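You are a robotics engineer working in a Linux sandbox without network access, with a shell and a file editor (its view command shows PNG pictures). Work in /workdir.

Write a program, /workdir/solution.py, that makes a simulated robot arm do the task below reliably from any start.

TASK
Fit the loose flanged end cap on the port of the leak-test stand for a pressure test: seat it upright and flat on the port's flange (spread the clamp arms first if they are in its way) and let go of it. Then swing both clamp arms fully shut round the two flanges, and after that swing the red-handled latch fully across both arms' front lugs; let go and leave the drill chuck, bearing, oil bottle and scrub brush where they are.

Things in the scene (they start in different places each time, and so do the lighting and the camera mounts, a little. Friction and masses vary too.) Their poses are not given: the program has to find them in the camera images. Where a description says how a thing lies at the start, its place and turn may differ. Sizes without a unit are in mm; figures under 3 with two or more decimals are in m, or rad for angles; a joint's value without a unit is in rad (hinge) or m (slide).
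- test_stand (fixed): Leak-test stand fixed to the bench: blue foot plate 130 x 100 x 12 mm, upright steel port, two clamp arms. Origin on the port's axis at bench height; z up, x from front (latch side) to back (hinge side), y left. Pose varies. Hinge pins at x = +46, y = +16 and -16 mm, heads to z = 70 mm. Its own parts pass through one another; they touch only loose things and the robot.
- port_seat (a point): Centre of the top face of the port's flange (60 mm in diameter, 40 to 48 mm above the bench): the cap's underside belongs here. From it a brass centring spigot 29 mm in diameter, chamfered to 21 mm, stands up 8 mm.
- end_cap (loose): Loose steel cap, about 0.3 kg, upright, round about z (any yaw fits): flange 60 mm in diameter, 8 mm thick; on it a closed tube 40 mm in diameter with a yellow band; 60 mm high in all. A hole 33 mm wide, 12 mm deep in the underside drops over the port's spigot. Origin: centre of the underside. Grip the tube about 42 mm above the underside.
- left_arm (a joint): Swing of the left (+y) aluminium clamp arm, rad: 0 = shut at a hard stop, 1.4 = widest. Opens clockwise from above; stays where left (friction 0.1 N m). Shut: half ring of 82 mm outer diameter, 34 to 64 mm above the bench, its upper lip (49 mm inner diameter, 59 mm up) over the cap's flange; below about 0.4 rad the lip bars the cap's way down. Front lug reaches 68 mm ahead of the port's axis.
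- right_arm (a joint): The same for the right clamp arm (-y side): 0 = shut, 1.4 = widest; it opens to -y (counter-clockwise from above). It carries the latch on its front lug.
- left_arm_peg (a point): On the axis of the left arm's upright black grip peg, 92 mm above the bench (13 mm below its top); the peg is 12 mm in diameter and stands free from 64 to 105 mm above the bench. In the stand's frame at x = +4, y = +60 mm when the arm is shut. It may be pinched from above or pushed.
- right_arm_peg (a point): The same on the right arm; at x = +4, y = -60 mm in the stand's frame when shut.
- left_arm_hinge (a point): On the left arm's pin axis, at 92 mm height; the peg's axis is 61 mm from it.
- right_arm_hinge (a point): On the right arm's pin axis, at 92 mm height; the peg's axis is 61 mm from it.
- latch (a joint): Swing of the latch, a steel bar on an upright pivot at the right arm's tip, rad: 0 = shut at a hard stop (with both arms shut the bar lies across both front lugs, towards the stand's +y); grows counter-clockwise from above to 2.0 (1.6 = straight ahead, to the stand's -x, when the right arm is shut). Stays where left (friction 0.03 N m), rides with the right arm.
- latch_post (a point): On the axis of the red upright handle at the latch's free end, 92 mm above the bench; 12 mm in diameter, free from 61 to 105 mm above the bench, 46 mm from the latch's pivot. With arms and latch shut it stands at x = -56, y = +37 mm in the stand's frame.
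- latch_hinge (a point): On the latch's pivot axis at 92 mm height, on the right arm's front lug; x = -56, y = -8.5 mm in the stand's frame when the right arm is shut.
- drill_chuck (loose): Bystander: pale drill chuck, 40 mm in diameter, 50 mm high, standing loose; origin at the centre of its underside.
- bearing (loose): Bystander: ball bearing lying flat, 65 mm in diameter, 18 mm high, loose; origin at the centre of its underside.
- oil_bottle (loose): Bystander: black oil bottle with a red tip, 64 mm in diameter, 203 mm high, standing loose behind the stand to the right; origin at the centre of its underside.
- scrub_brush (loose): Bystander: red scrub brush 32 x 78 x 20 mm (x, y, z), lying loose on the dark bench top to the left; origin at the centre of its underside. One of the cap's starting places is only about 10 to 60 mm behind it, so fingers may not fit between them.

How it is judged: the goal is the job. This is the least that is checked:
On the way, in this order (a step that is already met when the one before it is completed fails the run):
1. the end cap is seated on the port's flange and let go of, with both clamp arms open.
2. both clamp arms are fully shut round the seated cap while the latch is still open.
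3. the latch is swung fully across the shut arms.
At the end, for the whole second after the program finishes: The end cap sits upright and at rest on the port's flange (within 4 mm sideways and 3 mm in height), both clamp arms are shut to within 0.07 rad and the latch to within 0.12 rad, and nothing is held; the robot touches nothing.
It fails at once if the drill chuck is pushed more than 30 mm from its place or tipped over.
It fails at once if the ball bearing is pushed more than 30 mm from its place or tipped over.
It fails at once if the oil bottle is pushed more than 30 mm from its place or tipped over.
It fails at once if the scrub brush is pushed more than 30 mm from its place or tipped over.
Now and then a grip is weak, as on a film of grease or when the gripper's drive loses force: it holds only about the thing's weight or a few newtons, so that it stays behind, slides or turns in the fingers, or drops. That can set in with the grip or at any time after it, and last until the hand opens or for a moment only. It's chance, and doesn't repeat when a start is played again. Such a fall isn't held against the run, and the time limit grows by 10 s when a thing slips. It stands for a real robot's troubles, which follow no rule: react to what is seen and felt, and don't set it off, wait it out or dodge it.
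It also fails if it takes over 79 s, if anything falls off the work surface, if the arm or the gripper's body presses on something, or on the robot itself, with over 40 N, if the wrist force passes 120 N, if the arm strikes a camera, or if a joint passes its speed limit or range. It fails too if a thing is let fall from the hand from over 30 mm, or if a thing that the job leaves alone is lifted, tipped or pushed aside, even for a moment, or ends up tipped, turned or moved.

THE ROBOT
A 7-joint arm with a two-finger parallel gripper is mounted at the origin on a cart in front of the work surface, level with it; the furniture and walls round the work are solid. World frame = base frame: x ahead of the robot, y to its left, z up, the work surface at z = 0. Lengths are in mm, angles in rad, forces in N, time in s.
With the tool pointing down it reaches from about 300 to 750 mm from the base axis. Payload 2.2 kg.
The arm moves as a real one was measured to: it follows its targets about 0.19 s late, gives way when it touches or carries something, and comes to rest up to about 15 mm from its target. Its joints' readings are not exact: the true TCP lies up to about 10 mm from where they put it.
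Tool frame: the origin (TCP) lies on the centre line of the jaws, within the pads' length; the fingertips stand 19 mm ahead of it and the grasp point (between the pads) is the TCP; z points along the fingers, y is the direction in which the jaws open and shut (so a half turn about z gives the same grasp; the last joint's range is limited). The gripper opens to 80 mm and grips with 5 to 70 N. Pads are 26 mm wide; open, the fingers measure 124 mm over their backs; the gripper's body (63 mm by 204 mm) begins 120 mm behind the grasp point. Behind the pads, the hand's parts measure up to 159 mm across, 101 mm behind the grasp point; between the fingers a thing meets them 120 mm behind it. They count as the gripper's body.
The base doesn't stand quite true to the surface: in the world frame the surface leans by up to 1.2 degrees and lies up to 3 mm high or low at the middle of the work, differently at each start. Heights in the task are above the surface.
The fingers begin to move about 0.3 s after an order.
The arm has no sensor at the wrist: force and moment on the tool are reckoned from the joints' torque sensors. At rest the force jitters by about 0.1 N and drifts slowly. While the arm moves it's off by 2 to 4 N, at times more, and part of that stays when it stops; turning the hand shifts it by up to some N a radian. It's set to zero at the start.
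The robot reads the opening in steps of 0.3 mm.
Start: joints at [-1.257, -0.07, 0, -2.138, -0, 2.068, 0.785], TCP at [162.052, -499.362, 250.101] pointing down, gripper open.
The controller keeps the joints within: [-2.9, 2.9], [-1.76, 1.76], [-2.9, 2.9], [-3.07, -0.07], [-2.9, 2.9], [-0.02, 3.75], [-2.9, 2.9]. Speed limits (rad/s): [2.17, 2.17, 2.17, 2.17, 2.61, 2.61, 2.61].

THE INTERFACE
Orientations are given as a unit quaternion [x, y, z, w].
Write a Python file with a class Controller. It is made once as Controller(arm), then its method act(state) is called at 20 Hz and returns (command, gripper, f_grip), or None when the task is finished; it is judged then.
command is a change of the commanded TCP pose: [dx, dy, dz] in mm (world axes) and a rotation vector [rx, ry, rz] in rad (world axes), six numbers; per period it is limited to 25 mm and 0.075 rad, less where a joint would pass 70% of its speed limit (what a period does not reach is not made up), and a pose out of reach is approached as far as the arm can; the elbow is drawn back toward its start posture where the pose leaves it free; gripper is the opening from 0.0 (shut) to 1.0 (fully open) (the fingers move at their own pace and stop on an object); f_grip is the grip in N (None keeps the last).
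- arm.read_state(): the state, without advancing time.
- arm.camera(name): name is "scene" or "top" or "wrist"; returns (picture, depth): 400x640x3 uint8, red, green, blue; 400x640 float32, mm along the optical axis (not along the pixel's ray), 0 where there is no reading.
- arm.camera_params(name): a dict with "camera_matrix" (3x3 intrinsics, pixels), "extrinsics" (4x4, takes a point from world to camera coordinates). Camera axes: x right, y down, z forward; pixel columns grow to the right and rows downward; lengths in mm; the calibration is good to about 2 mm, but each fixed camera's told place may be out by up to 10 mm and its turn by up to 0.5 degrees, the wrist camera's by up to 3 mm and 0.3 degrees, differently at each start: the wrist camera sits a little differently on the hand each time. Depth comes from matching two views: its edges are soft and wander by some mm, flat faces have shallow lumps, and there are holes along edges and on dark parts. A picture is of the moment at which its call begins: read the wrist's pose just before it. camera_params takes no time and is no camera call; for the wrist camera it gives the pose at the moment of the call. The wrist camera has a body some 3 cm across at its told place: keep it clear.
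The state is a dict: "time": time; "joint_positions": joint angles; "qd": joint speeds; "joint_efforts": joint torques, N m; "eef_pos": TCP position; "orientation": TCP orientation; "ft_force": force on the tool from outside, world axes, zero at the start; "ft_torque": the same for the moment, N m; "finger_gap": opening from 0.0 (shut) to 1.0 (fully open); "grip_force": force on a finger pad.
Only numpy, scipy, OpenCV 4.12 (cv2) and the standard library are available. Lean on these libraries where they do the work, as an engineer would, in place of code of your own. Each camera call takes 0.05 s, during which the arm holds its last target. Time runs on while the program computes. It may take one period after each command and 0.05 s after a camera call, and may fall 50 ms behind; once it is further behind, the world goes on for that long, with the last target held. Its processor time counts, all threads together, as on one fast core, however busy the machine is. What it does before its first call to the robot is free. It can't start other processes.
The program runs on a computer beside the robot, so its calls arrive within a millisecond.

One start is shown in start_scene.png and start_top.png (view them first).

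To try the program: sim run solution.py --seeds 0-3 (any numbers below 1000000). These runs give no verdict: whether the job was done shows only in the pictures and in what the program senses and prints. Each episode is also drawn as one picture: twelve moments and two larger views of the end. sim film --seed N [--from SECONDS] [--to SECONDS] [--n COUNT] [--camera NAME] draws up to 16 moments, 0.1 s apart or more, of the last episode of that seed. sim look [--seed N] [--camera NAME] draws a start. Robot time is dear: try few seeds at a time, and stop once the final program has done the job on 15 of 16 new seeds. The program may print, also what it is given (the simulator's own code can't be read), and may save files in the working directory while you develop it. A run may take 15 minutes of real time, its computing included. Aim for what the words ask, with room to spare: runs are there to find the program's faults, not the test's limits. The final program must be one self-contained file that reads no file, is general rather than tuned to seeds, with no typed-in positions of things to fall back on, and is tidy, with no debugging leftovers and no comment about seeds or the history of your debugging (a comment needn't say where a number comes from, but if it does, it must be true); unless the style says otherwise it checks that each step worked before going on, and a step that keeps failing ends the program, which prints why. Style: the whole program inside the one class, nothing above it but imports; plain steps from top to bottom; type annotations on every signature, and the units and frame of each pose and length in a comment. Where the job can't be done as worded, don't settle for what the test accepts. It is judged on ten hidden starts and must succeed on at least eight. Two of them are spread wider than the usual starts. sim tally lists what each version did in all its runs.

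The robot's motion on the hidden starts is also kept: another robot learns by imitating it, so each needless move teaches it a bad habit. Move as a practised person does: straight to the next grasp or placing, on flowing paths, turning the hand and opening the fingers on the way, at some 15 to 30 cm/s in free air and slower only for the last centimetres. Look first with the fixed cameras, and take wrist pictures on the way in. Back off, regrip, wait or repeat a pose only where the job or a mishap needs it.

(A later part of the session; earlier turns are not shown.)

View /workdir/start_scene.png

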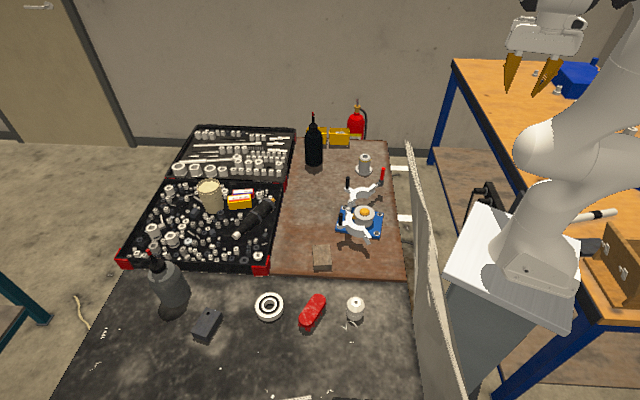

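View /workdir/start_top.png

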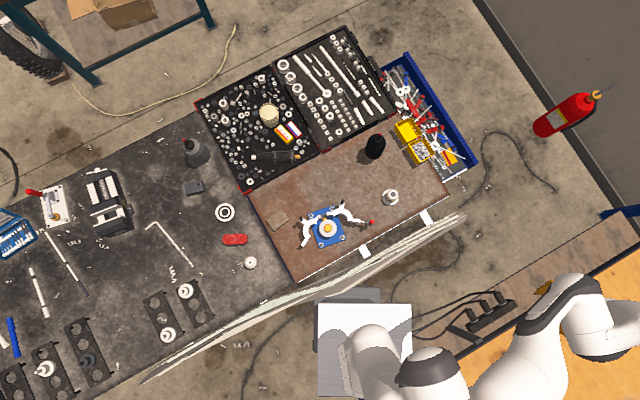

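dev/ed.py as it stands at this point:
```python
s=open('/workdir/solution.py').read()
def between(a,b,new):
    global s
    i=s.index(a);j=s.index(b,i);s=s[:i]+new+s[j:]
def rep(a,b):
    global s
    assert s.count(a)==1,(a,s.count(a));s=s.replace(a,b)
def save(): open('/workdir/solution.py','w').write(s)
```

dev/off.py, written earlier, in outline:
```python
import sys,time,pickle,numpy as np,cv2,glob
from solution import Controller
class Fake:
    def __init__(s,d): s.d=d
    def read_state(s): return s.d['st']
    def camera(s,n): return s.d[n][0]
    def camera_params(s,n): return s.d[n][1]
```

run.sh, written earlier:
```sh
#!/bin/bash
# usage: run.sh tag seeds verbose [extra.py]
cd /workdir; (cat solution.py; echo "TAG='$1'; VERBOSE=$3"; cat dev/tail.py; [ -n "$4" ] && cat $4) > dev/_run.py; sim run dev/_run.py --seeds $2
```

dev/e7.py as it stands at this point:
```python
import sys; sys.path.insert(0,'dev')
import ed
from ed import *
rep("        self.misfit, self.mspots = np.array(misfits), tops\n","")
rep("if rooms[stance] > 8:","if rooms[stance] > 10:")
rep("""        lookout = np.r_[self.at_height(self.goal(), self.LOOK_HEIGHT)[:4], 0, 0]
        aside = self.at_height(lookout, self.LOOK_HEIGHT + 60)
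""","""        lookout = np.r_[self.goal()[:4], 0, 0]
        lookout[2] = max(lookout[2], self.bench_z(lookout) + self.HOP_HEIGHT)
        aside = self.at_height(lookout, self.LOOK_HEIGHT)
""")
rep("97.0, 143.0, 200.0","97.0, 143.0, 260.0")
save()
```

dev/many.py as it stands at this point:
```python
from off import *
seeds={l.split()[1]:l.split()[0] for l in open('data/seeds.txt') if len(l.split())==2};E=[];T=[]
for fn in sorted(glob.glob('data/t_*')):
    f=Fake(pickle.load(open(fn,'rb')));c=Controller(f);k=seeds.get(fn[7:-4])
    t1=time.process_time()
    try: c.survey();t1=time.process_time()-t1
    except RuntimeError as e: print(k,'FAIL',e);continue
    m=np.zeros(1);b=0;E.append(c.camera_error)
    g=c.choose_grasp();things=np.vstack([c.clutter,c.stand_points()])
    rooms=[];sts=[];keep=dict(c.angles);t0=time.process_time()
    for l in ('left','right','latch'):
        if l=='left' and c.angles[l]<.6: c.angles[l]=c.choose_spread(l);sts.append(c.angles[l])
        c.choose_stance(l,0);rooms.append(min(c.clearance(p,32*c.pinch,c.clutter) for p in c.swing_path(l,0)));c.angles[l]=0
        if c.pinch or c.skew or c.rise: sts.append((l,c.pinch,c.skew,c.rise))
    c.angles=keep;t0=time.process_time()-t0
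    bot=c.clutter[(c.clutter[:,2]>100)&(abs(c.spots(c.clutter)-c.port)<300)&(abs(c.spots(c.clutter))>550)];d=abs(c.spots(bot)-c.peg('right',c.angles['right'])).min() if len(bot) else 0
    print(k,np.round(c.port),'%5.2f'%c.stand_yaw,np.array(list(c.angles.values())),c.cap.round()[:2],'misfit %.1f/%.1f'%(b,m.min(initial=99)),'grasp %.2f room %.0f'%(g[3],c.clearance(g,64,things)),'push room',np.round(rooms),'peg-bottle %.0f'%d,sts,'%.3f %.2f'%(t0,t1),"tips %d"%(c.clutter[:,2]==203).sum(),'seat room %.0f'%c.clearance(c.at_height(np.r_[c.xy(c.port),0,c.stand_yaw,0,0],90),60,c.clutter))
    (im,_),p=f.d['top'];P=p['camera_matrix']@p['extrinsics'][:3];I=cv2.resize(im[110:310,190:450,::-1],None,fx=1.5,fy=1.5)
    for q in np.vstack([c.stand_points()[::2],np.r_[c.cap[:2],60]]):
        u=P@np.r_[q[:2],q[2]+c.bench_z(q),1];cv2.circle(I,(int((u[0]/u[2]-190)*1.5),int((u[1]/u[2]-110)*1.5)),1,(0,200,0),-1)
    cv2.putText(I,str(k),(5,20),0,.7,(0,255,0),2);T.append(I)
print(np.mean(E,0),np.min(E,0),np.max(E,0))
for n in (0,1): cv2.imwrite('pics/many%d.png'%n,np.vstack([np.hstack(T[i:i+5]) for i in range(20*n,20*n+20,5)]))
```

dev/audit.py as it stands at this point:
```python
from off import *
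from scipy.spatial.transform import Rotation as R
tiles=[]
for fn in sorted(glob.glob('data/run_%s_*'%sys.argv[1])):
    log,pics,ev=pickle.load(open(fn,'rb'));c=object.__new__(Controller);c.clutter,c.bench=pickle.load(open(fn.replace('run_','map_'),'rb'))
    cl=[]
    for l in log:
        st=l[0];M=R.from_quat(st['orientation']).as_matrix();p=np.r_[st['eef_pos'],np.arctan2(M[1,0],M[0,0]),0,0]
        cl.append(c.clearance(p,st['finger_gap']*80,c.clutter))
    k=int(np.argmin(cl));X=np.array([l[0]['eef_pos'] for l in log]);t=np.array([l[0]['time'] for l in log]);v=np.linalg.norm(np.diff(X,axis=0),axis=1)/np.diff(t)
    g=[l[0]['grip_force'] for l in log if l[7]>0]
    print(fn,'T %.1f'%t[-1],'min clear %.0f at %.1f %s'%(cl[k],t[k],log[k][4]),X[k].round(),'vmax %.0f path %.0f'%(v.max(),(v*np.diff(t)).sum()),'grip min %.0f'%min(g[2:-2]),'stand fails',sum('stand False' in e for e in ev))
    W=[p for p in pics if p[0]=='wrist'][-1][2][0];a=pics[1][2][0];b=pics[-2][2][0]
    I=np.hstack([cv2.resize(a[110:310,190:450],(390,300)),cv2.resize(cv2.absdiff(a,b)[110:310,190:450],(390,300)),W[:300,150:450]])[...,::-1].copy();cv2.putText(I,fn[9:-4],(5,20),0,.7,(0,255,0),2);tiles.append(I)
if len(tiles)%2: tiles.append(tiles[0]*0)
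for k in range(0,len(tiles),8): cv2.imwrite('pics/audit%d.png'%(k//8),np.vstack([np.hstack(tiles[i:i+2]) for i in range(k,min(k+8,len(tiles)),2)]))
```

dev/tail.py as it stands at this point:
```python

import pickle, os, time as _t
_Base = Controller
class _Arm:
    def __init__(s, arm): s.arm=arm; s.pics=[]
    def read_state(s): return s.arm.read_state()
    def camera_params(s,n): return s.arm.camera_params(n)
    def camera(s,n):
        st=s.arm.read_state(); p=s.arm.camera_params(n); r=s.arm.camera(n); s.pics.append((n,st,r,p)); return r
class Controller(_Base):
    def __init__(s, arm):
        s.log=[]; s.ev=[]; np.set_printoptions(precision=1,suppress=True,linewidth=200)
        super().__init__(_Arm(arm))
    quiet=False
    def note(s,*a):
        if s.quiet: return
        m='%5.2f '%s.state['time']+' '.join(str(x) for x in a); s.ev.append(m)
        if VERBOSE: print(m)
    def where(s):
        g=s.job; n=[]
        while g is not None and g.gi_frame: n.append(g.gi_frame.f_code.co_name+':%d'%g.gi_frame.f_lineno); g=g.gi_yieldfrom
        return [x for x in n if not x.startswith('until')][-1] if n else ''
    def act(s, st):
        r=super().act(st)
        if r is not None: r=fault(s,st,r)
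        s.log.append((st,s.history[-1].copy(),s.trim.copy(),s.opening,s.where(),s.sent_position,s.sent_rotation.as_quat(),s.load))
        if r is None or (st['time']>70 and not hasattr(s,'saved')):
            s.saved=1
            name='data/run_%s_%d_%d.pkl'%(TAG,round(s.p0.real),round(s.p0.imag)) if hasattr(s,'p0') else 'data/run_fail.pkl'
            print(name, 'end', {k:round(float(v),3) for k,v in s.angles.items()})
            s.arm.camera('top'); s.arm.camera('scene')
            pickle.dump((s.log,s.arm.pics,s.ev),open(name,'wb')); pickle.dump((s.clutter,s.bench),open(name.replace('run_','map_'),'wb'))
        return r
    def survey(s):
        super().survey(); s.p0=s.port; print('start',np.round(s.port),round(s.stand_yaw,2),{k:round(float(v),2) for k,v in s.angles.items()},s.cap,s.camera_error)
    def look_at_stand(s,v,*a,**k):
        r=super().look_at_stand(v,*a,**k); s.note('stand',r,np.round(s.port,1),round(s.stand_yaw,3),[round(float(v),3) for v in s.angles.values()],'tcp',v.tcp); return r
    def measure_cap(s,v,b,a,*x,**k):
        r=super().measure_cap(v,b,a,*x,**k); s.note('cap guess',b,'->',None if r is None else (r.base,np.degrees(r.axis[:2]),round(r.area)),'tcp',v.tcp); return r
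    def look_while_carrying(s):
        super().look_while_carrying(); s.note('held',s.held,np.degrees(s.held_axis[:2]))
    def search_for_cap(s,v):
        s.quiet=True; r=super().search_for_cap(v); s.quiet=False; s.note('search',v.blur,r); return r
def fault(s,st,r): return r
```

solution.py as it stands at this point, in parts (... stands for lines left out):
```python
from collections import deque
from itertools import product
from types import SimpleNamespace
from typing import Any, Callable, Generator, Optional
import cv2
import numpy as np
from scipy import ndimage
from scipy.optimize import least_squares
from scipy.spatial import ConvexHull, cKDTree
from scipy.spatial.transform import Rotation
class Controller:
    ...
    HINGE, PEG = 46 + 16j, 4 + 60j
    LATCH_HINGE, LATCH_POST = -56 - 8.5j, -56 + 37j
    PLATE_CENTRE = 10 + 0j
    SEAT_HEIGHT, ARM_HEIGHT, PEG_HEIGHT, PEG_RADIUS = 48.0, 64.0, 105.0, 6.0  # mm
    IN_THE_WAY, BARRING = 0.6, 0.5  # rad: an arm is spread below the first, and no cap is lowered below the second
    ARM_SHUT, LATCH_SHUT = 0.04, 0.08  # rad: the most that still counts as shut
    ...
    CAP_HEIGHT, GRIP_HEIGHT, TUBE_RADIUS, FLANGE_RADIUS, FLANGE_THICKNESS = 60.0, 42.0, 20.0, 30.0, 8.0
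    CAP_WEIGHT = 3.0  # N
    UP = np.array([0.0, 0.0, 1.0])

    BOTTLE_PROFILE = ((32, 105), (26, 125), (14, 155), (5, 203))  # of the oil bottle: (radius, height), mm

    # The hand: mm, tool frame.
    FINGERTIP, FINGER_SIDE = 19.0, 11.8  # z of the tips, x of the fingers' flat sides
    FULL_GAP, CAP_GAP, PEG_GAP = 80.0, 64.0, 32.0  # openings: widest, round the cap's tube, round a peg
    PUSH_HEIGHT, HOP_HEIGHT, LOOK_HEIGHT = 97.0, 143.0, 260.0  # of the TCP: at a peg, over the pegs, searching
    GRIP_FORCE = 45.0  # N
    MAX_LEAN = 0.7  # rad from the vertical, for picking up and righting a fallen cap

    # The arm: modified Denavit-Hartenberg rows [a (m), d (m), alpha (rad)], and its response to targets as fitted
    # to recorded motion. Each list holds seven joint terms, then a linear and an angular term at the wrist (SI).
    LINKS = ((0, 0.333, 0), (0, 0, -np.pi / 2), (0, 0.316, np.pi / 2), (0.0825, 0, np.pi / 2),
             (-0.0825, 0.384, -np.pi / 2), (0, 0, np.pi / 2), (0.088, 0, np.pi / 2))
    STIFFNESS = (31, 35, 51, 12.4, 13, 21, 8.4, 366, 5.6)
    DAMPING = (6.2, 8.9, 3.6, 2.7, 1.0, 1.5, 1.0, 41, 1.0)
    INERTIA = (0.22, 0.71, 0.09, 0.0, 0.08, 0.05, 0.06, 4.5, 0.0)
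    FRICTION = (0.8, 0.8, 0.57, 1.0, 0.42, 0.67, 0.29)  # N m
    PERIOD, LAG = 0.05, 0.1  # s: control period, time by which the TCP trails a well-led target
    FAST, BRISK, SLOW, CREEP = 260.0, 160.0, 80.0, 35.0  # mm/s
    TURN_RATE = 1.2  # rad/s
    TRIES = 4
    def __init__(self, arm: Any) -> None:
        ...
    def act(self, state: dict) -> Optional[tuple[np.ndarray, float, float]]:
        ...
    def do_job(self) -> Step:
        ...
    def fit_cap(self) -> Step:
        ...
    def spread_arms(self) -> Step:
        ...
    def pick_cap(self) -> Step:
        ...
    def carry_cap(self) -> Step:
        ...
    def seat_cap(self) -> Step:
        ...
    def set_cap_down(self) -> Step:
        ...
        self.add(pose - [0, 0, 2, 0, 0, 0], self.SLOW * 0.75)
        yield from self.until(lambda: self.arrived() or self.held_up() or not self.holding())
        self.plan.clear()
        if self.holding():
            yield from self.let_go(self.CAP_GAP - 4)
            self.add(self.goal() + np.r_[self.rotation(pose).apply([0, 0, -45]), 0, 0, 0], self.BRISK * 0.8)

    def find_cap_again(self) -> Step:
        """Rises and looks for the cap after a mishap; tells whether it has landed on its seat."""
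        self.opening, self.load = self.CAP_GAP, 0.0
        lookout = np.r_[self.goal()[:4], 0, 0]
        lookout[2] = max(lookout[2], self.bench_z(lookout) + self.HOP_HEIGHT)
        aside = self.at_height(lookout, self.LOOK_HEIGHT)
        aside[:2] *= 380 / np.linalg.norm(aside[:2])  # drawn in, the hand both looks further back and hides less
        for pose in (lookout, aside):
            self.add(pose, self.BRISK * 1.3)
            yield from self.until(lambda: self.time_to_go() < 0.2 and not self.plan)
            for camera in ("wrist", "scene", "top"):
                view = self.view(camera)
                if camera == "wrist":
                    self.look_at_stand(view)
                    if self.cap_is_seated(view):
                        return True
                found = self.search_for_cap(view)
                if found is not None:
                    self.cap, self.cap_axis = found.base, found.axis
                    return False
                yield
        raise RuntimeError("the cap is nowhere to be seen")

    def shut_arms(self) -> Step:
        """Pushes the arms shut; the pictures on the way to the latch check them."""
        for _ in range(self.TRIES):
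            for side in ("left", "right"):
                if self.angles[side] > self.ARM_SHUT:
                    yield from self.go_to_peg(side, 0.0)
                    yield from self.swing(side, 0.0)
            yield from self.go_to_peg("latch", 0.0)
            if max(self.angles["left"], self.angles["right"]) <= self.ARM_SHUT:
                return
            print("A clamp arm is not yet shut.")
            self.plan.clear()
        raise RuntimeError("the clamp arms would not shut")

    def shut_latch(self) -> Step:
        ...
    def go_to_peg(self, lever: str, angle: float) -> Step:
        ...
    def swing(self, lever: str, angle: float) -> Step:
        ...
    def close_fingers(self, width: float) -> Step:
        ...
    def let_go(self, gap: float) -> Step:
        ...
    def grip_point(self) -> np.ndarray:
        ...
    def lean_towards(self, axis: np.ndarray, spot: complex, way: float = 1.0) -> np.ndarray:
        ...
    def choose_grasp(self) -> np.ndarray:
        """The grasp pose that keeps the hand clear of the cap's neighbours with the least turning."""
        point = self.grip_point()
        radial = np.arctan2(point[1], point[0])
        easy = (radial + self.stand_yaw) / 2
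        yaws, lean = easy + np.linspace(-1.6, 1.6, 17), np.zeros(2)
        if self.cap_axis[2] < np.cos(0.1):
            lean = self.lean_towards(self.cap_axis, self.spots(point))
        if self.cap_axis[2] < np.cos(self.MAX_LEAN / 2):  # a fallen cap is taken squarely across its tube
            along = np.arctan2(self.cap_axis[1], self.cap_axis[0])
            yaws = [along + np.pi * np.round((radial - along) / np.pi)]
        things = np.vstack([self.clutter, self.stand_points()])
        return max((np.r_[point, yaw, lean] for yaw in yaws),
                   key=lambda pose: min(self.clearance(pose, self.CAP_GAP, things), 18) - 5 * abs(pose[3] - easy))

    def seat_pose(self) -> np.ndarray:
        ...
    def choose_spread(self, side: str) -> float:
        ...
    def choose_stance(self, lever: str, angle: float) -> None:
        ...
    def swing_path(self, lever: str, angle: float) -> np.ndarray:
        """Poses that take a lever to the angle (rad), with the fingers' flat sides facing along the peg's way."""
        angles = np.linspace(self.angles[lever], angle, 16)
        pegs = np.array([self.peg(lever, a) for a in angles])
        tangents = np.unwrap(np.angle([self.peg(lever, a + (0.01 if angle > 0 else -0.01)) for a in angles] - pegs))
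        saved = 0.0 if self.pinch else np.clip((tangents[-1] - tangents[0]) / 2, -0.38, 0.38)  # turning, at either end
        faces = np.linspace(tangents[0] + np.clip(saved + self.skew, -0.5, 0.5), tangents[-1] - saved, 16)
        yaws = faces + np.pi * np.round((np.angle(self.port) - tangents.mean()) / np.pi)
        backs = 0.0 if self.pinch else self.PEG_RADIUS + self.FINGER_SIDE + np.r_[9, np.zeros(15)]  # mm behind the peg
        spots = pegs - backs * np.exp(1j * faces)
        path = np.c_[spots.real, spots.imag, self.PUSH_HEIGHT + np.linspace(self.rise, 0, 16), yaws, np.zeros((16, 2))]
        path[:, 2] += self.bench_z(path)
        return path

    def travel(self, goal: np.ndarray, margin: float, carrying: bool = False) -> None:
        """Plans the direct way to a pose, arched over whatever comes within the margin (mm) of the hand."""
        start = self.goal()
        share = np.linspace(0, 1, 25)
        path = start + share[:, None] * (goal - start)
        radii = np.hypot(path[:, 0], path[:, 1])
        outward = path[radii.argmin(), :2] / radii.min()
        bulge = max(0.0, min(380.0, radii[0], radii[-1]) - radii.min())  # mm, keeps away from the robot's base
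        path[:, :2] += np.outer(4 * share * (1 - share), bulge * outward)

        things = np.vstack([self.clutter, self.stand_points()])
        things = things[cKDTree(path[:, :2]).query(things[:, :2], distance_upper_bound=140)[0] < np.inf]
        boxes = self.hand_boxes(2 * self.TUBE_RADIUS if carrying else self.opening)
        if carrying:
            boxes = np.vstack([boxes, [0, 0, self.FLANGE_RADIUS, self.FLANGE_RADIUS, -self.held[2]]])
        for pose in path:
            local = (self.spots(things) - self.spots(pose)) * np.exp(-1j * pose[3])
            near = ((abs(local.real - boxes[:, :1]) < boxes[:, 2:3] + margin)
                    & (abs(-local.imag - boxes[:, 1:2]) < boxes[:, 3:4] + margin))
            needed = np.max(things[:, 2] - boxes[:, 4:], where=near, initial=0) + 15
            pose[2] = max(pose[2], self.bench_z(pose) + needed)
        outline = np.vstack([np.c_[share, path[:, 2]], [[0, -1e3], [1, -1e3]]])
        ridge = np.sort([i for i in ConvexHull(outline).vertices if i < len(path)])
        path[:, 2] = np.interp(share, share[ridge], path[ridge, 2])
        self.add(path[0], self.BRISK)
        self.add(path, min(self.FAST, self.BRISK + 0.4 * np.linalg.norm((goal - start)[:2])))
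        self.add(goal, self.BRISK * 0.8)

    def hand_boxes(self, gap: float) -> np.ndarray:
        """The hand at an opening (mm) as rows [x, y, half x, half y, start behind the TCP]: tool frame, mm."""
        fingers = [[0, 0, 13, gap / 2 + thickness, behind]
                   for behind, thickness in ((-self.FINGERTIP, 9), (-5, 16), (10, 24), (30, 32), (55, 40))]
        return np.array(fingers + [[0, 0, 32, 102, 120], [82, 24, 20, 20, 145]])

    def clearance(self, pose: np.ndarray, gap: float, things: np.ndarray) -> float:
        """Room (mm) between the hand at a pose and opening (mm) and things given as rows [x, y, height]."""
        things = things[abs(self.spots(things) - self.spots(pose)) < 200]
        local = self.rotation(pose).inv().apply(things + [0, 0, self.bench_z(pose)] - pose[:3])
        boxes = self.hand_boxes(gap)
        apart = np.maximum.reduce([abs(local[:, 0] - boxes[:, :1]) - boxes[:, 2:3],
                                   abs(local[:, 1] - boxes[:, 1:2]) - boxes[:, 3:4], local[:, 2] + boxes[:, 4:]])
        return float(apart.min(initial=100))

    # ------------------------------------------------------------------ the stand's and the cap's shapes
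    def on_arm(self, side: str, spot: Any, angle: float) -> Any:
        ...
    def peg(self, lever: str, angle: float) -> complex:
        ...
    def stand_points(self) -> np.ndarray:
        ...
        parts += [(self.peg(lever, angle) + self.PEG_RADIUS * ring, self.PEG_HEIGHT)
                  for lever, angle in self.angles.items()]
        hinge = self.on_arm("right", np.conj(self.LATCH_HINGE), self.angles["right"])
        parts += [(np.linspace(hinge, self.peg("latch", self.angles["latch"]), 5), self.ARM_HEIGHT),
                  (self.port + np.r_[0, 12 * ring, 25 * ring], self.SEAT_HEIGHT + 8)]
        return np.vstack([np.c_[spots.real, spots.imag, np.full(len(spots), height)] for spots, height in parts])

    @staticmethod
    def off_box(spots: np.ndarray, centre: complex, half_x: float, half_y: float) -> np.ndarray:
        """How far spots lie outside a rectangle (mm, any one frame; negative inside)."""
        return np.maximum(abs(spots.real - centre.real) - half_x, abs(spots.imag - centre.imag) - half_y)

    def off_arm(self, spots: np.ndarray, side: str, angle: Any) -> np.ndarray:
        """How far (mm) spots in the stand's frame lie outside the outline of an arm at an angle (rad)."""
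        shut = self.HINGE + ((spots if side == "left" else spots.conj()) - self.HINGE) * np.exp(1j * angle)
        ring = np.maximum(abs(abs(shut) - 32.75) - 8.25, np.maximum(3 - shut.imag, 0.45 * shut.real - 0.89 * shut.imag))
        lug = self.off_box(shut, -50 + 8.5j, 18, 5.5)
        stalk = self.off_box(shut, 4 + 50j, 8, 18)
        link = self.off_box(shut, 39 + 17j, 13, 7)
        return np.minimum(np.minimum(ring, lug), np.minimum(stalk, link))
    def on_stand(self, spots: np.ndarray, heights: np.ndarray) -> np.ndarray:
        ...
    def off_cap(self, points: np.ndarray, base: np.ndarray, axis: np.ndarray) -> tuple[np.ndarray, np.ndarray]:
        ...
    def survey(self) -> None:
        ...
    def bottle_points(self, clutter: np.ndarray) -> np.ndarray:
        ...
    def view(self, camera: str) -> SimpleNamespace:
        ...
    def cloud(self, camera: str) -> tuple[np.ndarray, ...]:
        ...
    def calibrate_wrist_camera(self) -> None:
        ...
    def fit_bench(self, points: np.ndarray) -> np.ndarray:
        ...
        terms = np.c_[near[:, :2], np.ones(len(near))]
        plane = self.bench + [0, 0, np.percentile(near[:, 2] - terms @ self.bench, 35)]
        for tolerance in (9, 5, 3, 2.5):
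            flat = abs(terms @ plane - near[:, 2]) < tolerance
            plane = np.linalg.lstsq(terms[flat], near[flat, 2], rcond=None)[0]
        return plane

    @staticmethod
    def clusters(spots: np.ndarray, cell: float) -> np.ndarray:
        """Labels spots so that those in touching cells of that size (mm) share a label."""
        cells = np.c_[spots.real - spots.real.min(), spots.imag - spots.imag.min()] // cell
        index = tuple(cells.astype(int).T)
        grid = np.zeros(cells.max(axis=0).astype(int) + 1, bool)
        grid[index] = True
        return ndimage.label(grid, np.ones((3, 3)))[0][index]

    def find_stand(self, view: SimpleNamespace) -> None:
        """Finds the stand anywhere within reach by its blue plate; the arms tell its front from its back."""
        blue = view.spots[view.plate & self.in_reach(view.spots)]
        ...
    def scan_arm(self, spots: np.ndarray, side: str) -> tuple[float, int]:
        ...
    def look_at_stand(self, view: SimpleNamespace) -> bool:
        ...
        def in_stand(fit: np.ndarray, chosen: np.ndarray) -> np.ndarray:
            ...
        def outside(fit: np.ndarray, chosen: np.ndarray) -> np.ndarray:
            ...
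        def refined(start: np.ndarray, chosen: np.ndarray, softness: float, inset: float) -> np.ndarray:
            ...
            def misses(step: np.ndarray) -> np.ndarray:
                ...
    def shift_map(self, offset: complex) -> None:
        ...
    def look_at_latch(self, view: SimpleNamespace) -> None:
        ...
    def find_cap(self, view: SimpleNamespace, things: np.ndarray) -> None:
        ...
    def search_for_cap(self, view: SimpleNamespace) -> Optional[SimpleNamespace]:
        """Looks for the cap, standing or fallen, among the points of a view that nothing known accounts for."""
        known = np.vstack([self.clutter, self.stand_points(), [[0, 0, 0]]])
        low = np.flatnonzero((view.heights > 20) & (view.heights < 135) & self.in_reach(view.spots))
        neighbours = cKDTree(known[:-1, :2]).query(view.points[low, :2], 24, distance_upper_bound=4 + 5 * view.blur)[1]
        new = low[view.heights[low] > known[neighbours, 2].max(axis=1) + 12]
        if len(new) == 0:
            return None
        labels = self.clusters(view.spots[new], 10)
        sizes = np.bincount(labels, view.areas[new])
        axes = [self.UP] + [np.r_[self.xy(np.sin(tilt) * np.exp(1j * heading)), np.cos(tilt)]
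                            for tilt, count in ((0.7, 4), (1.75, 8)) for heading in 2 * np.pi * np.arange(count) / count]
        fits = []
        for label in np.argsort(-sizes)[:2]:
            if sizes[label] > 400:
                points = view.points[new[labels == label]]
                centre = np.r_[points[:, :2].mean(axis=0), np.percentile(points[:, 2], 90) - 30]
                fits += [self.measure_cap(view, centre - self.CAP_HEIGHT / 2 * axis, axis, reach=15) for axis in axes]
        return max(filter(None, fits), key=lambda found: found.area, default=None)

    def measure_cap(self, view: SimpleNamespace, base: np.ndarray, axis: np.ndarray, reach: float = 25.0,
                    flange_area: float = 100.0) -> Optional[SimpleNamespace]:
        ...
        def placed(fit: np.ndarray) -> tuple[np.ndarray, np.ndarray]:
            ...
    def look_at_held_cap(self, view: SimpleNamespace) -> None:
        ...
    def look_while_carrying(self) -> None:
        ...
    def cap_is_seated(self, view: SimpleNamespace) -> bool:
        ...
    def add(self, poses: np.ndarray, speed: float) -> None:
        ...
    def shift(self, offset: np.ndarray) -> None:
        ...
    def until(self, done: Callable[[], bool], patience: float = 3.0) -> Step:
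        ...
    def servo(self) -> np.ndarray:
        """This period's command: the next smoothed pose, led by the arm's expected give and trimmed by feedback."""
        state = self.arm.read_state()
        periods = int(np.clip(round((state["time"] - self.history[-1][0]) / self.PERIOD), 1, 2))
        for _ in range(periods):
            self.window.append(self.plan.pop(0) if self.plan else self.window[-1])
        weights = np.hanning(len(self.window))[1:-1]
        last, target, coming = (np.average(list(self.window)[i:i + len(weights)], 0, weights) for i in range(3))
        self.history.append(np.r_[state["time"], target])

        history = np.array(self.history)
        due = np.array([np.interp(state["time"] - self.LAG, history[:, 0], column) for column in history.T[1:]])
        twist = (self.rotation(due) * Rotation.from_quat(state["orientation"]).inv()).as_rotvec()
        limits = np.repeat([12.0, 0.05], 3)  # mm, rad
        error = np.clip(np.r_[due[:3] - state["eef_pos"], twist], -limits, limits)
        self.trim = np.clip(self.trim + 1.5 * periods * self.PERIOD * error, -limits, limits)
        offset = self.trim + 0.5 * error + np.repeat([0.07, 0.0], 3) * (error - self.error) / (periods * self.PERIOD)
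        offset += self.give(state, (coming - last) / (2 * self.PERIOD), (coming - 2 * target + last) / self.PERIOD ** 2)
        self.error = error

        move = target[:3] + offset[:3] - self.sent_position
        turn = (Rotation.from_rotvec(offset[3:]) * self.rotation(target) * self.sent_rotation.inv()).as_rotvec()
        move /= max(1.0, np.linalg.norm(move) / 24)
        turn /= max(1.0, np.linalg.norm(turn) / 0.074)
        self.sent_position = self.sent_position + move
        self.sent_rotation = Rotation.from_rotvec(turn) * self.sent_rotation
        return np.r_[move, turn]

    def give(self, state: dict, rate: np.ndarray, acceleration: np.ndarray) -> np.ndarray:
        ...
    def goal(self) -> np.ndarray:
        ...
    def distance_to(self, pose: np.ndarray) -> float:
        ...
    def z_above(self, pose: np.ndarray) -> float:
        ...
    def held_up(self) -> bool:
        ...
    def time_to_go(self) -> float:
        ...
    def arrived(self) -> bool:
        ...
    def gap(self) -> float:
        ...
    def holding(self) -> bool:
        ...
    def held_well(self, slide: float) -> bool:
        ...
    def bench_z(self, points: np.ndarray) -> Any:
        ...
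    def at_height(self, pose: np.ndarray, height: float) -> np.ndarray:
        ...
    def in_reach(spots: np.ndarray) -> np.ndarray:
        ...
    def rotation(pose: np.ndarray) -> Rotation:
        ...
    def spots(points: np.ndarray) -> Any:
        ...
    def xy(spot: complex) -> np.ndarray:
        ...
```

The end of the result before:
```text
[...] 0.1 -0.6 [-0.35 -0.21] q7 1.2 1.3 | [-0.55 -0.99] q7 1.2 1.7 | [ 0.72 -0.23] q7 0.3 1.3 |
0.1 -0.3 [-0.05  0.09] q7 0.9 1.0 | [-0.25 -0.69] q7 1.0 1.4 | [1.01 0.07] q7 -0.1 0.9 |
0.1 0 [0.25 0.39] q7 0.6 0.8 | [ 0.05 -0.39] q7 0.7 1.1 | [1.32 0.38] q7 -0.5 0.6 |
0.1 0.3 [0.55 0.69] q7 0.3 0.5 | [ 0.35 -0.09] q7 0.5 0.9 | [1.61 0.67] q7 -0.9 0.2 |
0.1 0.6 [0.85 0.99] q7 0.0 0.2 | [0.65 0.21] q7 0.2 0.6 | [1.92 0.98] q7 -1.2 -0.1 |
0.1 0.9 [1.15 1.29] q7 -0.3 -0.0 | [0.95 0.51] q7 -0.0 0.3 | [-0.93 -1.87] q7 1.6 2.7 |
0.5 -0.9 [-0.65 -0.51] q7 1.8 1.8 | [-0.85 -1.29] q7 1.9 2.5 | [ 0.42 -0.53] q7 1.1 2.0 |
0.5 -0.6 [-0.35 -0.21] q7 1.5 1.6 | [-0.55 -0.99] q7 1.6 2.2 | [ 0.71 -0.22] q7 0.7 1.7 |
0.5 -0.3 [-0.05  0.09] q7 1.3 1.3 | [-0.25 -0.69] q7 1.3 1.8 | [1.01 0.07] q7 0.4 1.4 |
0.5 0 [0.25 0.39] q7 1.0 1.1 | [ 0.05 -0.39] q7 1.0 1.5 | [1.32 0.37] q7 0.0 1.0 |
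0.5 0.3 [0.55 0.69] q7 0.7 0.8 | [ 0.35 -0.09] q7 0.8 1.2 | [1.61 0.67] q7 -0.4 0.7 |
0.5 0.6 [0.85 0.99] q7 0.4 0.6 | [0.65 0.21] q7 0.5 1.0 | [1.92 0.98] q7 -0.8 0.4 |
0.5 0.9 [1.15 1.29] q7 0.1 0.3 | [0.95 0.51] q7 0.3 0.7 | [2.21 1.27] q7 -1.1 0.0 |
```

```bash
cd /workdir && cat > dev/e11.py <<'EOF'
import sys; sys.path.insert(0,'dev')
from ed import *
between("    def travel(self","    def hand_boxes(",'''    def travel(self, goal: np.ndarray, margin: float, carrying: bool = False) -> None:
        """Plans the way to a pose, over or round whatever comes within the margin (mm) of the hand."""
        start = self.goal()
        boxes = self.hand_boxes(2 * self.TUBE_RADIUS if carrying else self.opening)
        if carrying:
            boxes = np.vstack([boxes, [0, 0, self.FLANGE_RADIUS, self.FLANGE_RADIUS, -self.held[2]]])
        paths = [self.arch(start, goal, boxes, margin, swerve=0)]
        if paths[0][:, 2].max() > max(start[2], goal[2]) + 60:  # round a tall thing may be shorter than over it
            detours = [self.arch(start, goal, boxes, margin + 10, swerve) for swerve in (-90, -45, 45, 90)]
            paths += [path for path in detours if abs(self.spots(path[1:-1])).max() < 720]
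        path = min(paths, key=lambda path: np.linalg.norm(np.diff(np.vstack([start, path, goal]), axis=0), axis=1).sum())
        self.add(path[0], self.BRISK)
        self.add(path, min(self.FAST, self.BRISK + 0.4 * abs(self.spots(goal - start))))
        self.add(goal, self.BRISK * 0.8)

    def arch(self, start: np.ndarray, goal: np.ndarray, boxes: np.ndarray, margin: float, swerve: float) -> np.ndarray:
        """Poses on a way that swerves to the left (mm) and arches over all within the margin (mm) of the boxes."""
        share = np.linspace(0, 1, 25)
        hump = 4 * share * (1 - share)
        path = start + np.outer(share, goal - start)
        path[:, :2] += np.outer(hump, swerve * self.xy(1j * np.exp(1j * np.angle(self.spots(goal - start)))))
        radii = abs(self.spots(path))
        bulge = max(0.0, min(380.0, radii[0], radii[-1]) - radii.min())  # mm, keeps away from the robot's base
        path[:, :2] += np.outer(hump, bulge * path[radii.argmin(), :2] / radii.min())

        things = np.vstack([self.clutter, self.stand_points()])
        for pose in path:
            close = things[abs(self.spots(things) - self.spots(pose)) < 115 + margin]
            local = (self.spots(close) - self.spots(pose)) * np.exp(-1j * pose[3])
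            near = ((abs(local.real - boxes[:, :1]) < boxes[:, 2:3] + margin)
                    & (abs(-local.imag - boxes[:, 1:2]) < boxes[:, 3:4] + margin))
            needed = np.max(close[:, 2] - boxes[:, 4:], where=near, initial=0) + 15
            pose[2] = max(pose[2], self.bench_z(pose) + needed)
        outline = np.vstack([np.c_[share, path[:, 2]], [[0, -1e3], [1, -1e3]]])
        ridge = np.sort([i for i in ConvexHull(outline).vertices if i < len(path)])
        path[:, 2] = np.interp(share, share[ridge], path[ridge, 2])
        return path

''')
rep('''        limits = np.repeat([12.0, 0.05], 3)  # mm, rad
        error = np.clip(np.r_[due[:3] - state["eef_pos"], twist], -limits, limits)
        self.trim = np.clip(self.trim + 1.5 * periods * self.PERIOD * error, -limits, limits)
''','''        error = np.r_[due[:3] - state["eef_pos"], twist]
        if -np.dot(state["ft_force"], error[:3]) <= self.MAX_PUSH * np.linalg.norm(error[:3]):
            self.trim = self.trim + 1.5 * periods * self.PERIOD * error  # also makes up for commands cut short
        limits = np.repeat([12.0, 0.05], 3)  # mm, rad
        error = np.clip(error, -limits, limits)
''')
rep("    GRIP_FORCE = 45.0  # N\n","    GRIP_FORCE, MAX_PUSH = 45.0, 16.0  # N: on the pads; against a thing, beyond which the push is not built up\n")
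between("        radial = np.arctan2(point[1], point[0])\n","        things = np.vstack([self.clutter, self.stand_points()])\n        return max(",'''        radial = np.angle(self.spots(point))
        easy = (radial + self.stand_yaw) / 2
        yaws, lean = np.maximum(easy + np.linspace(-1.6, 1.6, 17), radial - 1.6), np.zeros(2)
        if self.cap_axis[2] < np.cos(0.1):
            lean = self.lean_towards(self.cap_axis, self.spots(point))
        if self.cap_axis[2] < np.cos(self.MAX_LEAN / 2):  # a fallen cap is taken squarely across its tube
            along = np.angle(self.spots(self.cap_axis))
            yaws = [along + self.half_turns(along, radial + self.WRIST_MIDDLE)]
''')
rep("faces + np.pi * np.round((np.angle(self.port) - tangents.mean()) / np.pi)","faces + self.half_turns(tangents.mean(), np.angle(self.port) + self.WRIST_MIDDLE / 2)")
rep('''    @staticmethod
    def in_reach(''','''    @staticmethod
    def half_turns(yaw: float, wanted: float) -> float:
        """The multiple of a half turn (rad) that brings a yaw nearest to the wanted one."""
        return np.pi * np.round((wanted - yaw) / np.pi)

    @staticmethod
    def in_reach(''')
rep("    MAX_LEAN = 0.7","    WRIST_MIDDLE = np.pi / 4  # rad: the yaw, from straight outwards, at which the last joint is in mid-range\n    MAX_LEAN = 0.7")
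between("    def find_cap_again(self)","    def shut_arms(",'''    def find_cap_again(self) -> Step:
        """Looks for the cap after a mishap; tells whether it has landed on its seat.

        The fixed cameras only say where to look next: the wrist camera has to see the cap before it is gone for."""
        self.opening, self.load = self.CAP_GAP, 0.0
        lookout = np.r_[self.goal()[:4], 0, 0]
        lookout[2] = max(lookout[2], self.bench_z(lookout) + self.HOP_HEIGHT)
        self.add(lookout, self.BRISK * 1.3)
        for cameras in (("scene", "top"), ("top", "scene"), ("scene", "top"), ()):
            yield from self.until(lambda: self.time_to_go() < 0.2 and self.gap() > self.CAP_GAP / 2)
            view = self.view("wrist")
            self.look_at_stand(view)
            if self.cap_is_seated(view):
                return True
            found = self.search_for_cap(view)
            if found is not None:
                self.cap, self.cap_axis = found.base, found.axis
                return False
            for camera in cameras:
                yield
                found = found or self.search_for_cap(self.view(camera))
            spot = self.spots(view.tcp if found is None else found.base)
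            spot *= max(abs(spot) - 70, 340) / abs(spot)  # the wrist camera looks out ahead of the fingers
            lookout = self.at_height(np.r_[self.xy(spot), 0, np.angle(spot), 0, 0], self.LOOK_HEIGHT)
            if cameras:
                self.travel(lookout, margin=25)
        raise RuntimeError("the cap is nowhere to be seen")

''')
rep("97.0, 143.0, 260.0","97.0, 143.0, 200.0")
rep('''        known = np.vstack([self.clutter, self.stand_points(), [[0, 0, 0]]])
        low = np.flatnonzero((view.heights > 20) & (view.heights < 135) & self.in_reach(view.spots))
''','''        known = np.vstack([self.clutter, self.stand_points(), [[0, 0, 0]]])
        highest = np.where(abs(view.spots - self.spots(view.tcp)) < 80, view.tcp[2] - self.FINGERTIP - 8, np.inf)  # z
        low = np.flatnonzero((view.heights > 20) & (view.heights < 135) & (view.points[:, 2] < highest)
                             & self.in_reach(view.spots))
''')
save()
EOF
python3 dev/e11.py; export OPENBLAS_NUM_THREADS=1
cat > dev/paths.py <<'EOF'
from off import *
seeds={l.split()[1]:l.split()[0] for l in open('data/seeds.txt') if len(l.split())==2}
for fn in sorted(glob.glob('data/t_*')):
    f=Fake(pickle.load(open(fn,'rb')));c=Controller(f);k=seeds.get(fn[7:-4]);c.survey()
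    for s in ('left','right'):
        if c.angles[s]<.6: c.angles[s]=c.choose_spread(s)
    g=c.choose_grasp();c.held=np.array([0,0,42.]);c.plan=[g+[0,0,55,0,0,0]];goal=c.seat_pose()+[0,0,38,0,0,0]
    boxes=np.vstack([c.hand_boxes(40),[0,0,30,30,-42]]);p0=c.arch(c.goal(),goal,boxes,15,0)
    t=time.process_time();c.travel(goal,15,True);t=time.process_time()-t;P=np.array(c.plan)
    d=(c.spots(P)-c.spots(P[0]))*np.exp(-1j*np.angle(c.spots(P[-1]-P[0])))
    print(k,c.cap[:2].round(),np.round(c.port),'straight peak %.0f'%p0[:,2].max(),'chosen peak %.0f swerve %.0f'%(P[:,2].max(),d.imag[abs(d.imag).argmax()]),'clear %.0f'%min(c.clearance(p,40,c.clutter) for p in P),'%.3f'%t)
EOF
python3 dev/paths.py
```

```text
106: [492. 485.] (526+51j) straight peak 120 chosen peak 120 swerve -0 clear 33 0.003
122: [ 514. -208.] (496+99j) straight peak 162 chosen peak 162 swerve -0 clear 55 0.002
110: [422. 438.] (462+51j) straight peak 122 chosen peak 122 swerve 0 clear 49 0.002
100: [389. 446.] (518-3j) straight peak 126 chosen peak 126 swerve 0 clear 35 0.003
116: [ 564. -164.] (567+100j) straight peak 160 chosen peak 160 swerve 0 clear 53 0.002
109: [354. 279.] (552+78j) straight peak 129 chosen peak 129 swerve -0 clear 46 0.002
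129: [377. 268.] (410+70j) straight peak 168 chosen peak 168 swerve -0 clear 52 0.002
132: [401. 452.] (530+177j) straight peak 131 chosen peak 131 swerve 0 clear 50 0.002
108: [389. 252.] (560+90j) straight peak 130 chosen peak 130 swerve -0 clear 53 0.002
104: [396. 440.] (510+146j) straight peak 119 chosen peak 119 swerve 0 clear 60 0.002
114: [452. 327.] (506-30j) straight peak 164 chosen peak 164 swerve 0 clear 51 0.002
120: [438. 390.] (491-21j) straight peak 158 chosen peak 158 swerve -0 clear 38 0.002
126: [415. 517.] (472+160j) straight peak 162 chosen peak 162 swerve 0 clear 47 0.002
137: [642. -75.] (507+111j) straight peak 170 chosen peak 170 swerve 0 clear 21 0.002
128: [536. 174.] (569+51j) straight peak 166 chosen peak 166 swerve -0 clear 62 0.002
130: [469. 518.] (538+68j) straight peak 130 chosen peak 130 swerve -0 clear 35 0.002
121: [542. -69.] (505+151j) straight peak 164 chosen peak 164 swerve -0 clear 39 0.002
101: [ 495. -162.] (533+78j) straight peak 157 chosen peak 157 swerve -0 clear 52 0.002
138: [444. 459.] (517+86j) straight peak 152 chosen peak 152 swerve 0 clear 37 0.002
135: [ 601. -117.] (458+106j) straight peak 161 chosen peak 161 swerve -0 clear 39 0.002
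125: [514. -80.] (498+201j) straight peak 166 chosen peak 166 swerve -0 clear 62 0.002
131: [462. 178.] (469+23j) straight peak 126 chosen peak 126 swerve -0 clear 60 0.002
123: [422. 207.] (504-42j) straight peak 134 chosen peak 134 swerve -0 clear 54 0.002
134: [499. 180.] (544-3j) straight peak 157 chosen peak 155 swerve 0 clear 66 0.002
118: [ 515. -138.] (560+103j) straight peak 157 chosen peak 157 swerve -0 clear 64 0.002
127: [479. 491.] (458+100j) straight peak 168 chosen peak 168 swerve 0 clear 39 0.002
115: [ 636. -108.] (432+11j) straight peak 165 chosen peak 165 swerve 0 clear 22 0.002
107: [379. 262.] (503+29j) straight peak 125 chosen peak 125 swerve -0 clear 55 0.002
103: [447. 276.] (482+13j) straight peak 155 chosen peak 155 swerve -0 clear 52 0.002
119: [427. 197.] (580+91j) straight peak 128 chosen peak 128 swerve 0 clear 58 0.002
111: [ 533. -119.] (523+75j) straight peak 129 chosen peak 129 swerve -0 clear 65 0.002
136: [497. 498.] (482+99j) straight peak 134 chosen peak 134 swerve 0 clear 37 0.002
139: [ 604. -111.] (520+171j) straight peak 161 chosen peak 161 swerve 0 clear 35 0.002
113: [ 599. -220.] (475-10j) straight peak 161 chosen peak 161 swerve 0 clear 33 0.002
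117: [294. 349.] (493+39j) straight peak 129 chosen peak 129 swerve -0 clear 58 0.002
112: [460. 459.] (556+102j) straight peak 130 chosen peak 130 swerve -0 clear 42 0.002
133: [468. 419.] (516+79j) straight peak 165 chosen peak 163 swerve -0 clear 44 0.002
102: [500. 507.] (588+13j) straight peak 125 chosen peak 125 swerve 0 clear 36 0.003
124: [659. -98.] (483+169j) straight peak 160 chosen peak 160 swerve -0 clear 23 0.002
105: [657. -92.] (489+100j) straight peak 165 chosen peak 165 swerve -0 clear 21 0.002
```

```bash
cd /workdir && export OPENBLAS_NUM_THREADS=1; sed -i 's/pickle.dump((s.log,s.arm.pics,s.ev)/pickle.dump((s.log,s.arm.pics if len(s.arm.pics)<35 else s.arm.pics[:2]+s.arm.pics[6:34]+s.arm.pics[-3:],s.ev)/' dev/tail.py; mkdir -p old; mv data/*_g_* old/
sed 's/COND/d<190/; s/DUR/0.3/' dev/f_tpl.py > dev/f_stand.py
dev/run.sh g 23,25,26 1 dev/f_stand.py | grep -v "stand True\|stand False\|held \["
```

```text
seed 23: ran (33.02 s, 0.47 s of it while the program computed)
  peaks (forces smoothed over 0.04 s; joint_speed as a share of its limit): {'wrist_N': 27.88, 'joint_speed': 0.7}
  printed:
    start (530+149j) -0.25 {'left': 0.87, 'right': 1.03, 'latch': 1.28} [651.  -92.6   0.5] [-0.7  0.5  0. ]
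     2.76 cap guess [651.  -92.6   0.5] -> (array([ 658.4, -102.6,   13. ]), array([-0.3,  1.5]), 1529) tcp [ 600.6 -133.4  163.1]
     3.06 cap guess [ 658.4 -102.6   13. ] -> (array([ 657.8, -101.3,   13.4]), array([-1.1,  2.1]), 1712) tcp [648.6 -97.5 149. ]
     3.46 cap guess [ 657.8 -101.3   13.4] -> (array([657.9, -99.8,  13.3]), array([-0.9,  2. ]), 1757) tcp [ 655.3 -102.6  102. ]
     4.96 cap guess [658.8 -97.5  43.9] -> (array([658.6, -96. ,  43.8]), array([-0.6,  1.1]), 1549) tcp [657.7 -97.5  84.2]
    FAULT at 5.51 [586. -35. 158.] 184
     5.71 cap guess [558.4  -2.1 128.5] -> (array([558.2,  -1.8, 128.6]), array([0.9, 1.8]), 1560) tcp [557.   -2.2 168.9]
     6.01 cap guess [543.7  58.1 130. ] -> None tcp [541.9  58.2 170.2]
    The cap has slipped.
     6.61 cap guess [537.8 151.5  57.2] -> None tcp [536.  144.4 149. ]
     6.61 search 1.5 namespace(base=array([450.1,  -5.8,  41.8]), axis=array([ 0.6, -0.7, -0.2]), area=np.float64(2026.853749793247))
     8.96 cap guess [450.1  -5.8  41.8] -> (array([444.9, -20.3,  35.1]), array([ 39.4, -40.6]), 2030) tcp [527.6 -59.  129. ]
     9.26 cap guess [444.9 -20.3  35.1] -> (array([445.1, -20.4,  33.4]), array([ 39.3, -40.7]), 2153) tcp [521.2 -87.2 119.4]
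     9.66 cap guess [445.1 -20.4  33.4] -> (array([444.7, -19.6,  33.5]), array([ 39.3, -40.7]), 2120) tcp [499.1 -75.9  80.5]
    The cap is askew in the fingers.
    11.26 cap guess [442.6 -20.8  72.6] -> (array([442.9, -19.1,  72.9]), array([ 38.3, -41.7]), 1890) tcp [471.5 -50.3  72.5]
    14.61 cap guess [537.8 151.5  53.9] -> None tcp [630.1 -93.8 117.9]
    14.61 search 1.5 namespace(base=array([679.3, -90.7,  15.3]), axis=array([-0.,  0.,  1.]), area=np.float64(1704.274659193673))
    17.52 cap guess [679.3 -90.7  15.3] -> (array([674.2, -91.2,  14.1]), array([-0.7,  1.4]), 1800) tcp [669.3 -86.4 129.6]
    17.82 cap guess [674.2 -91.2  14.1] -> (array([674.9, -90.2,  14.2]), array([-0.8,  0.9]), 1802) tcp [672.6 -88.  125.6]
    18.22 cap guess [674.9 -90.2  14.2] -> (array([676., -90.,  14.]), array([-1.1,  1.3]), 1763) tcp [672.8 -90.1 107. ]
    19.72 cap guess [677.4 -93.1  41.5] -> (array([677.1, -92. ,  41.5]), array([0.1, 1.7]), 1611) tcp [677.5 -91.4  83.6]
    20.57 cap guess [532.5 -12.9 113.8] -> (array([532.4, -13.1, 113.9]), array([0.4, 0.6]), 1637) tcp [533.4 -13.  155.9]
    20.87 cap guess [512.9  57.1 125.2] -> (array([512.9,  57.3, 125.2]), array([0.8, 0.4]), 1597) tcp [514.2  57.4 167.2]
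    21.12 cap guess [528.9 112.8 111.4] -> (array([528.9, 112.6, 111.4]), array([-0.1,  0.6]), 1606) tcp [529.7 113.1 153.4]
    22.57 cap guess [537.6 151.9  57.3] -> (array([537. , 152.7,  57.5]), array([-1.,  1.]), 1922) tcp [537.5 149.3 100.5]
    31.57 cap guess [535.8 151.8  58.3] -> (array([536. , 150.3,  58.6]), array([-1.2,  0.7]), 1120) tcp [469.1 198.9 144.7]
    Done: cap seated, arms and latch shut.
    data/run_g_530_149.pkl end {'left': -0.001, 'right': -0.001, 'latch': 0.016}
seed 25: ran (36.48 s, 0.62 s of it while the program computed)
  peaks (forces smoothed over 0.04 s; joint_speed as a share of its limit): {'wrist_N': 9.22, 'joint_speed': 0.73}
  printed:
    start (486-22j) -0.09 {'left': 0.32, 'right': 0.89, 'latch': 1.62} [425.5 371.6  -9. ] [-1.5 -1.7  0. ]
     5.47 cap guess [439.1 369.8  -9. ] -> (array([444.1, 372.1,   3.5]), array([-0. ,  0.2]), 2054) tcp [458.2 305.8 143.6]
     5.78 cap guess [444.1 372.1   3.5] -> (array([442.1, 372.3,   3.9]), array([ 0.4, -0. ]), 1751) tcp [442.1 366.  140.8]
     6.17 cap guess [442.1 372.3   3.9] -> (array([441.7, 372.9,   3.8]), array([0.2, 0.1]), 1797) tcp [443.9 369.7  93.6]
     7.67 cap guess [440.9 372.   35. ] -> (array([439.8, 371.6,  35.2]), array([ 1. , -0.3]), 1523) tcp [442.5 371.8  75.9]
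     8.68 cap guess [474.8 155.7  80.7] -> (array([474.9, 155. ,  80.7]), array([ 0.3, -0.1]), 1525) tcp [477.2 155.4 121.5]
    FAULT at 8.68 [477. 155. 121.] 179
     8.97 cap guess [482.8  83.3  86.5] -> (array([483. ,  83.8,  86.5]), array([ 0.4, -0.2]), 1531) tcp [485.3  83.6 127.2]
     9.22 cap guess [490.7  16.   91.4] -> (array([493.9,  32.4,  63.7]), array([ -9.3, -23. ]), 1824) tcp [492.9  15.6 132.2]
    The cap has slipped.
     9.78 cap guess [500.5 -26.1  52.7] -> None tcp [500.3 -23.9 141.3]
     9.78 search 1.5 None
     9.88 search 4.0 namespace(base=array([381.7, 122.4,  33.1]), axis=array([-0.5, -0.8, -0.2]), area=np.float64(2631.2731148543435))
    11.19 cap guess [497.1 -26.8  55.3] -> None tcp [344.1  90.4 197.7]
    11.19 search 1.5 namespace(base=array([345.5, 146.9,  36. ]), axis=array([-0.1, -1. , -0.2]), area=np.float64(1814.23289115216))
    12.61 cap guess [345.5 146.9  36. ] -> (array([343.8, 144.1,  32.1]), array([ -6.7, -56. ]), 1894) tcp [333.4  66.4 141.7]
    12.91 cap guess [343.8 144.1  32.1] -> (array([343. , 143.9,  31. ]), array([ -7., -56.]), 2028) tcp [338.6  51.7 117.5]
    13.31 cap guess [343.  143.9  31. ] -> (array([343.3, 144.9,  31.5]), array([ -7.2, -56. ]), 2032) tcp [331.   77.   70.5]
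    The cap is askew in the fingers.
    14.91 cap guess [338.5 135.1  59.3] -> (array([339.9, 136.4,  59. ]), array([ -6. , -56.3]), 1844) tcp [335.4  91.6  59.9]
    18.51 cap guess [497.1 -26.8  53.5] -> None tcp [459.7 402.  149.9]
    18.51 search 1.5 namespace(base=array([428.1, 349.5,   3.7]), axis=array([-0.,  0.,  1.]), area=np.float64(2184.545437084942))
    19.98 cap guess [428.1 349.5   3.7] -> (array([427.8, 352.6,   4.5]), array([-0.6, -0.4]), 1657) tcp [432.1 368.6 120.7]
    20.27 cap guess [427.8 352.6   4.5] -> (array([427.7, 353. ,   4.5]), array([-0.1, -0.3]), 1763) tcp [430.2 356.1 116.4]
    20.68 cap guess [427.7 353.    4.5] -> (array([428.2, 352.5,   4.4]), array([-0.6, -0. ]), 1687) tcp [426.8 352.2  97.7]
    22.07 cap guess [428.2 356.5  29.9] -> (array([426.1, 356.7,  30.3]), array([ 0.3, -1.3]), 1446) tcp [429.4 354.   71.1]
    23.07 cap guess [462.  148.6  82.5] -> (array([461.9, 148.5,  82.6]), array([ 1.2, -3.9]), 1463) tcp [466.2 145.2 123.2]
    23.38 cap guess [473.5  80.2  87.4] -> (array([473.4,  80.3,  87.4]), array([ 1.5, -4.2]), 1444) tcp [478.1  76.6 127.9]
    23.62 cap guess [488.5  22.7  94.2] -> (array([488.5,  22.4,  94.2]), array([ 1.6, -5.4]), 1467) tcp [493.2  18.5 134.7]
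    25.27 cap guess [500.5 -25.5  52.7] -> (array([499.8, -24.1,  53. ]), array([0.7, 0.5]), 1876) tcp [503.1 -28.   94.8]
    35.02 cap guess [499.3 -25.3  54. ] -> (array([501. , -26.9,  54.4]), array([-0.5,  0.5]), 1103) tcp [419.6   7.2 141. ]
    Done: cap seated, arms and latch shut.
    data/run_g_486_-22.pkl end {'left': -0.001, 'right': -0.001, 'latch': -0.017}
seed 26: ran (19.44 s, 1.09 s of it while the program computed)
  peaks (forces smoothed over 0.04 s; joint_speed as a share of its limit): {'wrist_N': 10.9, 'joint_speed': 0.66}
  printed:
    start (444+115j) 0.15 {'left': 0.97, 'right': 0.94, 'latch': 1.55} [ 600.2 -100.4   -6.9] [-2.2 -0.6  0. ]
     2.54 cap guess [ 600.2 -100.4   -6.9] -> (array([ 618. , -117. ,    4.6]), array([-0.6,  1.1]), 1779) tcp [ 552.6 -144.2  156.6]
     2.84 cap guess [ 618.  -117.     4.6] -> (array([ 616.6, -116.6,    4.9]), array([0., 1.]), 1723) tcp [ 602.5 -106.8  143.1]
     3.24 cap guess [ 616.6 -116.6    4.9] -> (array([ 617.6, -114.6,    4.5]), array([-0.3,  1.2]), 1794) tcp [ 615.3 -117.9   93.4]
     4.69 cap guess [ 616.7 -112.6   28.5] -> (array([ 616.3, -113.2,   28.4]), array([-0. ,  0.1]), 1589) tcp [ 616.8 -112.9   69. ]
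    FAULT at 5.24 [572. -45. 145.] 183
     5.34 cap guess [555.7 -29.4 114.4] -> (array([555.7, -28.9, 114.5]), array([0.1, 0.6]), 1571) tcp [556.3 -28.6 155. ]
     5.64 cap guess [518.8  31.  123.4] -> (array([519.3,  30.8, 112.8]), array([-1. ,  0.8]), 1680) tcp [518.9  31.3 164. ]
    The cap has slipped.
     6.24 cap guess [463.5 104.7  51. ] -> None tcp [462.  103.8 140.1]
     6.24 search 1.5 None
     6.46 search 4.0 namespace(base=array([357.5,  15.3,  33.7]), axis=array([ 1. , -0.2, -0.2]), area=np.float64(2386.1331825609404))
     7.78 cap guess [463.4  99.5  51.5] -> None tcp [357.2  27.  196.2]
     7.78 search 1.5 namespace(base=array([341.9, -46.4,   7.9]), axis=array([0.8, 0.4, 0.5]), area=np.float64(2445.93894142153))
     8.85 cap guess [341.9 -46.4   7.9] -> None tcp [414.1   3.4 148.1]
     9.15 cap guess [341.9 -46.4   7.9] -> None tcp [424.2  -3.2 109.8]
     9.55 cap guess [341.9 -46.4   7.9] -> None tcp [403.2  -8.4  70. ]
    The cap is not where it was expected.
    10.45 cap guess [463.4  99.5  49.6] -> None tcp [379.6 -28.6 131. ]
    10.45 search 1.5 namespace(base=array([343.5, -46.3,   6.6]), axis=array([0.8, 0.4, 0.5]), area=np.float64(2312.940862423165))
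    11.31 cap guess [343.5 -46.3   6.6] -> None tcp [404.2 -10.3 140.2]
    11.61 cap guess [343.5 -46.3   6.6] -> None tcp [410.5  -6.9 120.1]
    12.01 cap guess [343.5 -46.3   6.6] -> None tcp [405.5 -11.7  74.9]
    The cap is not where it was expected.
    12.91 cap guess [463.4  99.5  49.7] -> None tcp [381.4 -26.9 132.1]
    12.91 search 1.5 namespace(base=array([343.9, -46.7,   6.6]), axis=array([0.8, 0.4, 0.5]), area=np.float64(2307.5170422055344))
    13.78 cap guess [343.9 -46.7   6.6] -> None tcp [405.5 -11.  140.4]
    14.07 cap guess [343.9 -46.7   6.6] -> None tcp [411.3  -7.2 120.6]
    14.47 cap guess [343.9 -46.7   6.6] -> None tcp [406.  -11.1  75.2]
    The cap is not where it was expected.
    15.38 cap guess [463.4  99.5  49.6] -> None tcp [381.9 -26.9 132.3]
    15.38 search 1.5 namespace(base=array([343.6, -46.5,   6.7]), axis=array([0.8, 0.4, 0.5]), area=np.float64(2268.9988483930797))
    16.28 cap guess [343.6 -46.5   6.7] -> None tcp [408.5 -10.4 139.9]
    16.58 cap guess [343.6 -46.5   6.7] -> None tcp [412.4  -6.3 114.2]
    16.98 cap guess [343.6 -46.5   6.7] -> None tcp [403.1 -12.4  70.2]
    The cap is not where it was expected.
    17.88 cap guess [463.4  99.5  49.7] -> None tcp [381.  -27.2 131.8]
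    17.88 search 1.5 namespace(base=array([343.7, -46.3,   6.6]), axis=array([0.8, 0.4, 0.5]), area=np.float64(2308.084604124808))
    Giving up: the cap could not be seated
    data/run_g_444_115.pkl end {'left': 0.945, 'right': 0.998, 'latch': 1.452}
seed 23 drawn, picture: /workdir/pics/film_81_23.png
seed 25 drawn, picture: /workdir/pics/film_81_25.png
seed 26 drawn, picture: /workdir/pics/film_81_26.png
3 run
```

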